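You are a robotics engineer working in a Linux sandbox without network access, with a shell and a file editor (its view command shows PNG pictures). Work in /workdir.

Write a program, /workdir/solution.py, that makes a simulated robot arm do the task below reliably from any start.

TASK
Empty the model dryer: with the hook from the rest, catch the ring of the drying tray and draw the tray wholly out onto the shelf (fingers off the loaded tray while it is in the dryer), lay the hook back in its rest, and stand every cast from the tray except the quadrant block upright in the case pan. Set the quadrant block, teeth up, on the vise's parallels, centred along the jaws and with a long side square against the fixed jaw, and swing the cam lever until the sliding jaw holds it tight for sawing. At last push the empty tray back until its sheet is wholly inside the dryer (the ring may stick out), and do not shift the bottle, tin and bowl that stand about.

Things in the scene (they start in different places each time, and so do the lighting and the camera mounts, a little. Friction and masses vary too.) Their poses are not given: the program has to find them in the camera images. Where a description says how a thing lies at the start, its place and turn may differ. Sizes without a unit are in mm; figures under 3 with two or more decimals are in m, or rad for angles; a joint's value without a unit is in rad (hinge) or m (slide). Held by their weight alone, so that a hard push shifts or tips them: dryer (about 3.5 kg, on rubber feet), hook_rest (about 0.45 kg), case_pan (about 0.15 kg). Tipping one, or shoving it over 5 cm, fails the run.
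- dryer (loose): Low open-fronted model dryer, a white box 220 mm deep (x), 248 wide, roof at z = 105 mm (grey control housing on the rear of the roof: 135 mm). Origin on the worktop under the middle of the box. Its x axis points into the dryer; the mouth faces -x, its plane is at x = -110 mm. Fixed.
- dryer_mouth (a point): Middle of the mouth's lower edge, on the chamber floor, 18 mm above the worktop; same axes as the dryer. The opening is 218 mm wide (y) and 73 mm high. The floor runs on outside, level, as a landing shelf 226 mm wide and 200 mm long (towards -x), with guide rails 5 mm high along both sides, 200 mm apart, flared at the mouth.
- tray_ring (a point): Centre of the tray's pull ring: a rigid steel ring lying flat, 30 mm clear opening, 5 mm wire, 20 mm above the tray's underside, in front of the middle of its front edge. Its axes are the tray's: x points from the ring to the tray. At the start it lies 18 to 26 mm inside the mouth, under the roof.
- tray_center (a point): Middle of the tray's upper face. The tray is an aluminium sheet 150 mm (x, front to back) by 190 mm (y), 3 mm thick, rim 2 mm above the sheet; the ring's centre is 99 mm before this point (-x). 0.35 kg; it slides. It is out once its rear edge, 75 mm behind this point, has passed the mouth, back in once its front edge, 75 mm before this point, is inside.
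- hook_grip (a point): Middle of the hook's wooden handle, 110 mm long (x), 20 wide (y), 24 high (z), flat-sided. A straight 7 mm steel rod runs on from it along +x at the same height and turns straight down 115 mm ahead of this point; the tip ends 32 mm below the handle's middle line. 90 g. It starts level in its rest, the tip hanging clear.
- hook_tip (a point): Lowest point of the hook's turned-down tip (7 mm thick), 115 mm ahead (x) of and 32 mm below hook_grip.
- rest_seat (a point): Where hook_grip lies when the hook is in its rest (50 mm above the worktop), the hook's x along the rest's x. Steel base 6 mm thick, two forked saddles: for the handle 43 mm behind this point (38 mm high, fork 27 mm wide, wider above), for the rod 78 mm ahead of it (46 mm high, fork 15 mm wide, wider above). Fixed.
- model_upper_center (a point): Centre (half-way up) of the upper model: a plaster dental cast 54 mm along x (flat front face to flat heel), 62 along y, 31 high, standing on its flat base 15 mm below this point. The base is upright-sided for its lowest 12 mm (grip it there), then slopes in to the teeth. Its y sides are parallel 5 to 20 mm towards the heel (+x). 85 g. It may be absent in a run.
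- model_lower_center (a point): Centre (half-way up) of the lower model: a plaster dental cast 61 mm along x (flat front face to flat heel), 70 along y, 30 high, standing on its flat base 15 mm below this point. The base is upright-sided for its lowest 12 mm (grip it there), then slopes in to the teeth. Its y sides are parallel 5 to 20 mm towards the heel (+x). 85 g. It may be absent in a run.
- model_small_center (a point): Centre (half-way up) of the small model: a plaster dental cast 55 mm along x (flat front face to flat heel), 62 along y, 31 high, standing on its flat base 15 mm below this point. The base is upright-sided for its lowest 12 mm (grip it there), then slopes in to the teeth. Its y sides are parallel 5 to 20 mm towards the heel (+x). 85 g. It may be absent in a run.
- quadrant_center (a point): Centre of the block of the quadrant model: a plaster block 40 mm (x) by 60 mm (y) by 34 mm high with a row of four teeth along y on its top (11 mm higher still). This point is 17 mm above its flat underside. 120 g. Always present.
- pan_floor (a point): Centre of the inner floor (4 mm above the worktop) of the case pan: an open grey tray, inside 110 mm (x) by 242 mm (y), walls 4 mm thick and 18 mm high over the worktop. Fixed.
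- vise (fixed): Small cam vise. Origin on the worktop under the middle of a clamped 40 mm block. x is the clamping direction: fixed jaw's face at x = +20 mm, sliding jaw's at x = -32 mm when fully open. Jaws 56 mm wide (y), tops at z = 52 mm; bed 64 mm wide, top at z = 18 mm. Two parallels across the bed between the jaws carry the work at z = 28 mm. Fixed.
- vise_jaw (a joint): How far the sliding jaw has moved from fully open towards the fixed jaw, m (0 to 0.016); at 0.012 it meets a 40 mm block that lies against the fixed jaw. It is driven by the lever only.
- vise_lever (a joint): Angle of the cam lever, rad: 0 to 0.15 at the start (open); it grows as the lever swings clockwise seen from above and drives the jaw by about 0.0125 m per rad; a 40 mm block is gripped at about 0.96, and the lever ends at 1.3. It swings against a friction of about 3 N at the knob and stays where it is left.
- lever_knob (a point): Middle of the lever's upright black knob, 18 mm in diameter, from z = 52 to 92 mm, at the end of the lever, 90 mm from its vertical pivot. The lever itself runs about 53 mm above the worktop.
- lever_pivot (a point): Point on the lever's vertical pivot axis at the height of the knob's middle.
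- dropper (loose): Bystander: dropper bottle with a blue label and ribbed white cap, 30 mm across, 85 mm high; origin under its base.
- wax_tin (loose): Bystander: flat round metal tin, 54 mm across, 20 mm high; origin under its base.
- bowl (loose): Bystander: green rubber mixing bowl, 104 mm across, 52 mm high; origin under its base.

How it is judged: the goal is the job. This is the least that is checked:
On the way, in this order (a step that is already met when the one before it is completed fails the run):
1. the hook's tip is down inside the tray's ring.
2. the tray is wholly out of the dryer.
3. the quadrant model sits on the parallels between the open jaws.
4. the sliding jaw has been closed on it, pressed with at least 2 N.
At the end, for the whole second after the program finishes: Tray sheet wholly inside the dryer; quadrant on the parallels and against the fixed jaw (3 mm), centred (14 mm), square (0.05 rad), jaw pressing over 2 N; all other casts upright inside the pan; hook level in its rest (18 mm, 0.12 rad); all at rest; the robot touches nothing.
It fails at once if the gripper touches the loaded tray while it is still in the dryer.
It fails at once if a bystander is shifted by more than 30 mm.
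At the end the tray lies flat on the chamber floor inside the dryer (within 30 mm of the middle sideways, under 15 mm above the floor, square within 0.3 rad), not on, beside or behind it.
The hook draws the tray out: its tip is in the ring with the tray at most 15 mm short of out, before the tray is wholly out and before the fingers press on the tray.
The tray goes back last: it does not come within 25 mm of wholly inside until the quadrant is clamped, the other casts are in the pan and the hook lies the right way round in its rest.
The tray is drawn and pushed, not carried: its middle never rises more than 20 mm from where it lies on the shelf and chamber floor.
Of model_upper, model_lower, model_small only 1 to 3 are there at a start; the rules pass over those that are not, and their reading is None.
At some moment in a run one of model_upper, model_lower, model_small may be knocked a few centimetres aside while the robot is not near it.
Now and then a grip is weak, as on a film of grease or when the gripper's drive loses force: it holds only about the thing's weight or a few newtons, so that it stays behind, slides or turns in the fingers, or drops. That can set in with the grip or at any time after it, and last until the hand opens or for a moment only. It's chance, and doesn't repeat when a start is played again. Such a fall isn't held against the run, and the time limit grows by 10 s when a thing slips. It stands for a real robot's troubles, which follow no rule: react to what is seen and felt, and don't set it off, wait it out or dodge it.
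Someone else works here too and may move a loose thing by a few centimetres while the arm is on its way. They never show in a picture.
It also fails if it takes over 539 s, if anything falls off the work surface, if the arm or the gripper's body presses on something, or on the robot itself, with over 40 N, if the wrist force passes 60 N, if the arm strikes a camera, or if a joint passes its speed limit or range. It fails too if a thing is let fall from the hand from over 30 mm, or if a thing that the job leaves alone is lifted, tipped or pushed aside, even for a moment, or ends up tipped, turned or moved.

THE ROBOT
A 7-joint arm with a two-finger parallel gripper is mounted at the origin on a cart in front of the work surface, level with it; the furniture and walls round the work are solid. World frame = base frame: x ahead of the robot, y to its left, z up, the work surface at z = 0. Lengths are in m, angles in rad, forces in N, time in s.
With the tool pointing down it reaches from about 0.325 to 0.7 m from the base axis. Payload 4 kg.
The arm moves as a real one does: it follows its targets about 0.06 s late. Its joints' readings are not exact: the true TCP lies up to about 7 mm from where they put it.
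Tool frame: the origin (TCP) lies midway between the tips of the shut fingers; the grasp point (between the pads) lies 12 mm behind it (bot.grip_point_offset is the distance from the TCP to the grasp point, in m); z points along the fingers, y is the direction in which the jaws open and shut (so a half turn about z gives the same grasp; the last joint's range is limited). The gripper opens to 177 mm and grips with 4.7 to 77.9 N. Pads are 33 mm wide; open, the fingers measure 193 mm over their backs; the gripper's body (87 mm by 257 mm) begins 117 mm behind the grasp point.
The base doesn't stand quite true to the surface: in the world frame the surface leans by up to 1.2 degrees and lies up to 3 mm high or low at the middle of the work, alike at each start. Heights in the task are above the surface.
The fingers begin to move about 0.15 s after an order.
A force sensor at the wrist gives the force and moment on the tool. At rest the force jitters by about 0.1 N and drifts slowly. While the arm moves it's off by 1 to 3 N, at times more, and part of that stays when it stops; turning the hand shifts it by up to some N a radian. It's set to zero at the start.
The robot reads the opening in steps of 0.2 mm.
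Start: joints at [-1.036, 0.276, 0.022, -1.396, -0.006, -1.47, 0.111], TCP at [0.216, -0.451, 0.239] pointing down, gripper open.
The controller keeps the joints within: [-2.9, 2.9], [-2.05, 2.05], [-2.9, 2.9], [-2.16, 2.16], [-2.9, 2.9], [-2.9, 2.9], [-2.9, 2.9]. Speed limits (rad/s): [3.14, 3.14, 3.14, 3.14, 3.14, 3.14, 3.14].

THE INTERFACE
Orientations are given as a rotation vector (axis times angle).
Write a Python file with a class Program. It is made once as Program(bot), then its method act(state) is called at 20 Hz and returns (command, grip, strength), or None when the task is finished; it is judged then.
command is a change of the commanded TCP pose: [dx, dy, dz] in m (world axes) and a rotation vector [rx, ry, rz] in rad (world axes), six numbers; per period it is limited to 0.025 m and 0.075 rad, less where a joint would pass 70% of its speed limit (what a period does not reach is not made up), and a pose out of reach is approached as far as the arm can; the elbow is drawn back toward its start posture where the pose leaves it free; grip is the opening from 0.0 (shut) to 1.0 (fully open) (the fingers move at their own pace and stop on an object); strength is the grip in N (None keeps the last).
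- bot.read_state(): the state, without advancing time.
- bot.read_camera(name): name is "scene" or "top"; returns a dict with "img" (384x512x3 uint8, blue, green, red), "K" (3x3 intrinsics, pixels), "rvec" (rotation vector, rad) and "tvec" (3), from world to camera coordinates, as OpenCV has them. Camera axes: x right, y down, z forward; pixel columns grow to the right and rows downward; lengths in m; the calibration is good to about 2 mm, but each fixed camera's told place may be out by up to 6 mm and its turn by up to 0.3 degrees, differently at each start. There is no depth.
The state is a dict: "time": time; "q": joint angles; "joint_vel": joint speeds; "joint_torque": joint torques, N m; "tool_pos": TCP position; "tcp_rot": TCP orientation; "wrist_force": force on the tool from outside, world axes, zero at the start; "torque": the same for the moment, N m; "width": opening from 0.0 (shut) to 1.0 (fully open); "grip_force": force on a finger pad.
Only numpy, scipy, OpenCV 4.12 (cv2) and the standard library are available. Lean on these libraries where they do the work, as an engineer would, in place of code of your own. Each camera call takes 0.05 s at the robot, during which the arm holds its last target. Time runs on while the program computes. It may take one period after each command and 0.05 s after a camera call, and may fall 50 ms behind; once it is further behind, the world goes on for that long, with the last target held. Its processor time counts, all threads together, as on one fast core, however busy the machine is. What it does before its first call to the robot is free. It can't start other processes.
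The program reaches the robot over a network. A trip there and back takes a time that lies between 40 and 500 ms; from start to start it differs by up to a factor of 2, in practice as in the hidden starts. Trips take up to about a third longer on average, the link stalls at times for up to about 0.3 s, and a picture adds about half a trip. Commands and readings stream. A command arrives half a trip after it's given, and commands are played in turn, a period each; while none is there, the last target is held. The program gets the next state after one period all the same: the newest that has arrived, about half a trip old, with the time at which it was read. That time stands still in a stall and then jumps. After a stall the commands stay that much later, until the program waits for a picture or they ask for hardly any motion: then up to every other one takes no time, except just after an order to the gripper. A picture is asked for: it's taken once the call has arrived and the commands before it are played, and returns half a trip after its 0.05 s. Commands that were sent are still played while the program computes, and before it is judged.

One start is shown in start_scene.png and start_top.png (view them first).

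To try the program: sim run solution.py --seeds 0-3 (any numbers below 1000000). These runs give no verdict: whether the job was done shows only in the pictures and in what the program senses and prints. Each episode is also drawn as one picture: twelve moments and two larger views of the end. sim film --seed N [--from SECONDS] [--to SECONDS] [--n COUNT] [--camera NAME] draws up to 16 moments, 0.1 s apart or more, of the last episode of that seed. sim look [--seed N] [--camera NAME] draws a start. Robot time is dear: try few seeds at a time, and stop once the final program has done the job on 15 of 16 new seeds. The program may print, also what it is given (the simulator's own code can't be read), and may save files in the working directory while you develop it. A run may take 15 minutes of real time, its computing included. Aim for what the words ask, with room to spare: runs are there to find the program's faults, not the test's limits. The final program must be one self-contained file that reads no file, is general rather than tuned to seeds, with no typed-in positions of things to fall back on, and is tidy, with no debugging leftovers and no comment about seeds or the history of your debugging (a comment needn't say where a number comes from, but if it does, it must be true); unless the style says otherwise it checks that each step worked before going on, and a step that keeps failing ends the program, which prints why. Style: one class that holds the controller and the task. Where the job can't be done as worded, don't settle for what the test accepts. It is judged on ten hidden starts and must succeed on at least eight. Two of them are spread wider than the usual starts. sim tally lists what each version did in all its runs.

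View /workdir/start_scene.png

View /workdir/start_top.png

```bash
cd /workdir; ls -la; sim --help; sim run --help; sim look --help; sim film --help; nproc; python3 -V; pip list 2>/dev/null
```

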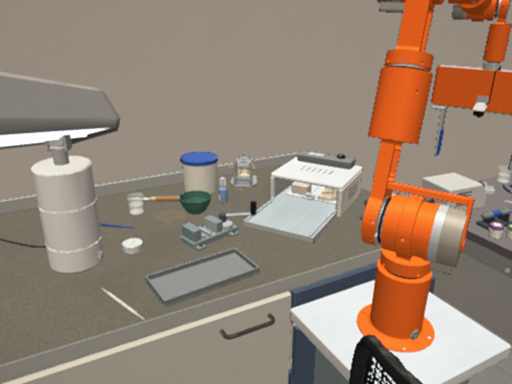

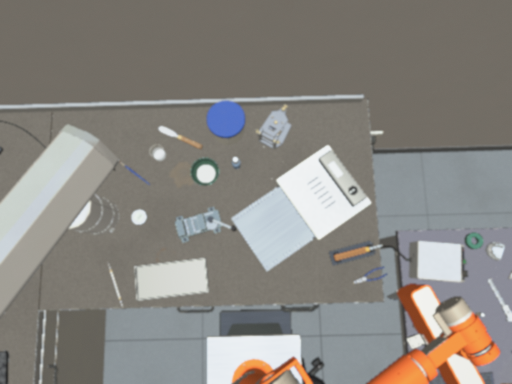

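```text
total 488
drwxr-xr-x  3 agent agent   4096 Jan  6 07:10 .
drwxr-xr-x 23 root  root    4096 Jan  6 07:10 ..
drwxr-xr-x  2 agent agent   4096 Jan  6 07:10 pics
-rw-r--r--  1 agent agent 275789 Jan  1  1970 start_scene.png
-rw-r--r--  1 agent agent 205223 Jan  1  1970 start_top.png
usage: sim [-h] {run,look,film,tally} ...

positional arguments:
  {run,look,film,tally}

options:
  -h, --help            show this help message and exit
usage: sim run [-h] [--seeds SEEDS] [--film] program

positional arguments:
  program

options:
  -h, --help     show this help message and exit
  --seeds SEEDS
  --film
usage: sim look [-h] [--seed SEED] [--camera CAMERA]

options:
  -h, --help       show this help message and exit
  --seed SEED
  --camera CAMERA
usage: sim film [-h] [--seed SEED] [--from START] [--to STOP] [--n N]
                [--camera CAMERA]

options:
  -h, --help       show this help message and exit
  --seed SEED
  --from START
  --to STOP
  --n N
  --camera CAMERA
4
Python 3.13.15
```

```bash
cd /workdir; mkdir -p data; cat > grab.py <<'E'
import numpy as np, pickle, time, os
class Program:
    def __init__(s, bot):
        s.bot=bot
        st=bot.read_state()
        d={'state':st}
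        for n in ('scene','top'):
            d[n]=[bot.read_camera(n) for _ in range(3)]
        k=len(os.listdir('data'))
        pickle.dump(d,open(f'data/s{k:03d}_{os.getpid()}.pkl','wb'))
        print(k,st,bot.read_state()['time'],bot.grip_point_offset,[a for a in dir(bot) if a[0]!='_'])
        for n in ('scene','top'): print({k:v for k,v in d[n][0].items() if k!='img'})
    def act(s,st): return None
E
time sim run grab.py --seeds 0-1; ls data pics; python3 -c "import cv2,scipy,numpy;print(cv2.__version__,scipy.__version__,numpy.__version__)"; python3 -c "import matplotlib"; sim tally
```

```text
seed 0: ran (5.3 s)
  peaks (forces smoothed over 0.04 s; joint_speed as a share of its limit): {'wrist_N': 0.76, 'joint_speed': 0.0}
  printed:
    1 {'time': 0.0, 'q': array([-1.03429938,  0.2797217 ,  0.02613882, -1.39996791, -0.00405377,
           -1.46844391,  0.11051305]), 'joint_vel': array([-5.41503767e-05,  3.20958679e-03, -5.17267077e-04, -2.66822779e-03,
            2.34558317e-03,  4.58175942e-03, -1.60891627e-04]), 'joint_torque': array([-5.85255232e-01, -2.10193970e+01, -1.15103730e+00,  1.16157857e+01,
           -1.05328784e+00,  5.65203734e-02,  4.81625270e-03]), 'tool_pos': array([ 0.21810101, -0.44884763,  0.23489027]), 'tcp_rot': array([-2.65755427,  1.66474347,  0.0069386 ]), 'wrist_force': array([0., 0., 0.]), 'torque': array([-0.00192778, -0.00124696, -0.00289968]), 'grip_force': 0.0, 'width': 0.9998647125140925} 3.7583 0.0115 ['MotionError', 'grip_point_offset', 'read_camera', 'read_state']
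    {'K': array([[441.137702  ,   0.        , 254.38984999],
           [  0.        , 441.137702  , 184.24625787],
           [  0.        ,   0.        ,   1.        ]]), 'rvec': array([ 1.0789383 , -1.93308711,  1.25262869]), 'tvec': array([0.27207319, 0.25964535, 0.92340141])}
    {'K': array([[408.41188618,   0.        , 252.91544343],
           [  0.        , 408.41188618, 190.82486041],
           [  0.        ,   0.        ,   1.        ]]), 'rvec': array([ 2.12362532, -2.1212591 ,  0.16617534]), 'tvec': array([-0.00634137,  0.64534547,  1.36402429])}
seed 1: ran (6.09 s)
  peaks (forces smoothed over 0.04 s; joint_speed as a share of its limit): {'wrist_N': 0.76, 'joint_speed': 0.0}
  printed:
    0 {'time': 0.0, 'q': array([-1.03428455,  0.27973529,  0.02611813, -1.39998267, -0.00404958,
           -1.46840468,  0.11048373]), 'joint_vel': array([ 3.89526553e-04,  4.33636734e-03,  5.27136018e-03, -4.34568299e-05,
            2.72643844e-03,  2.27872978e-03,  7.08352349e-04]), 'joint_torque': array([-5.84532047e-01, -2.10140159e+01, -1.14845036e+00,  1.16221914e+01,
           -1.04849435e+00,  5.85871242e-02,  4.73199787e-03]), 'tool_pos': array([ 0.21810423, -0.44885426,  0.23487834]), 'tcp_rot': array([-2.65757891,  1.66471485,  0.00692411]), 'wrist_force': array([0., 0., 0.]), 'torque': array([ 0.00286143, -0.00654683,  0.00193695]), 'grip_force': 0.0, 'width': 0.9998647125140925} 4.5 0.0115 ['MotionError', 'grip_point_offset', 'read_camera', 'read_state']
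    {'K': array([[441.137702  ,   0.        , 254.38984999],
           [  0.        , 441.137702  , 184.24625787],
           [  0.        ,   0.        ,   1.        ]]), 'rvec': array([ 1.12024943, -1.90914055,  1.25511822]), 'tvec': array([0.30489644, 0.2729288 , 0.91399632])}
    {'K': array([[408.41188618,   0.        , 252.91544343],
           [  0.        , 408.41188618, 190.82486041],
           [  0.        ,   0.        ,   1.        ]]), 'rvec': array([ 2.11429922, -2.15774398,  0.14514665]), 'tvec': array([-0.00976949,  0.61318302,  1.37402754])}
2 run
data:
s000_883.pkl
s001_882.pkl

pics:
4.12.0 1.16.1 2.3.5
version 1, grab.py: 2 runs, on seeds 0-1; peak wrist force 1 N, highest fall 0 mm, largest shift of a thing to be left alone 0 mm
The program as it stands hasn't run.

real	0m22.945s
user	0m0.037s
sys	0m0.000s
Traceback (most recent call last):
  File "<string>", line 1, in <module>
    import matplotlib
ModuleNotFoundError: No module named 'matplotlib'
```

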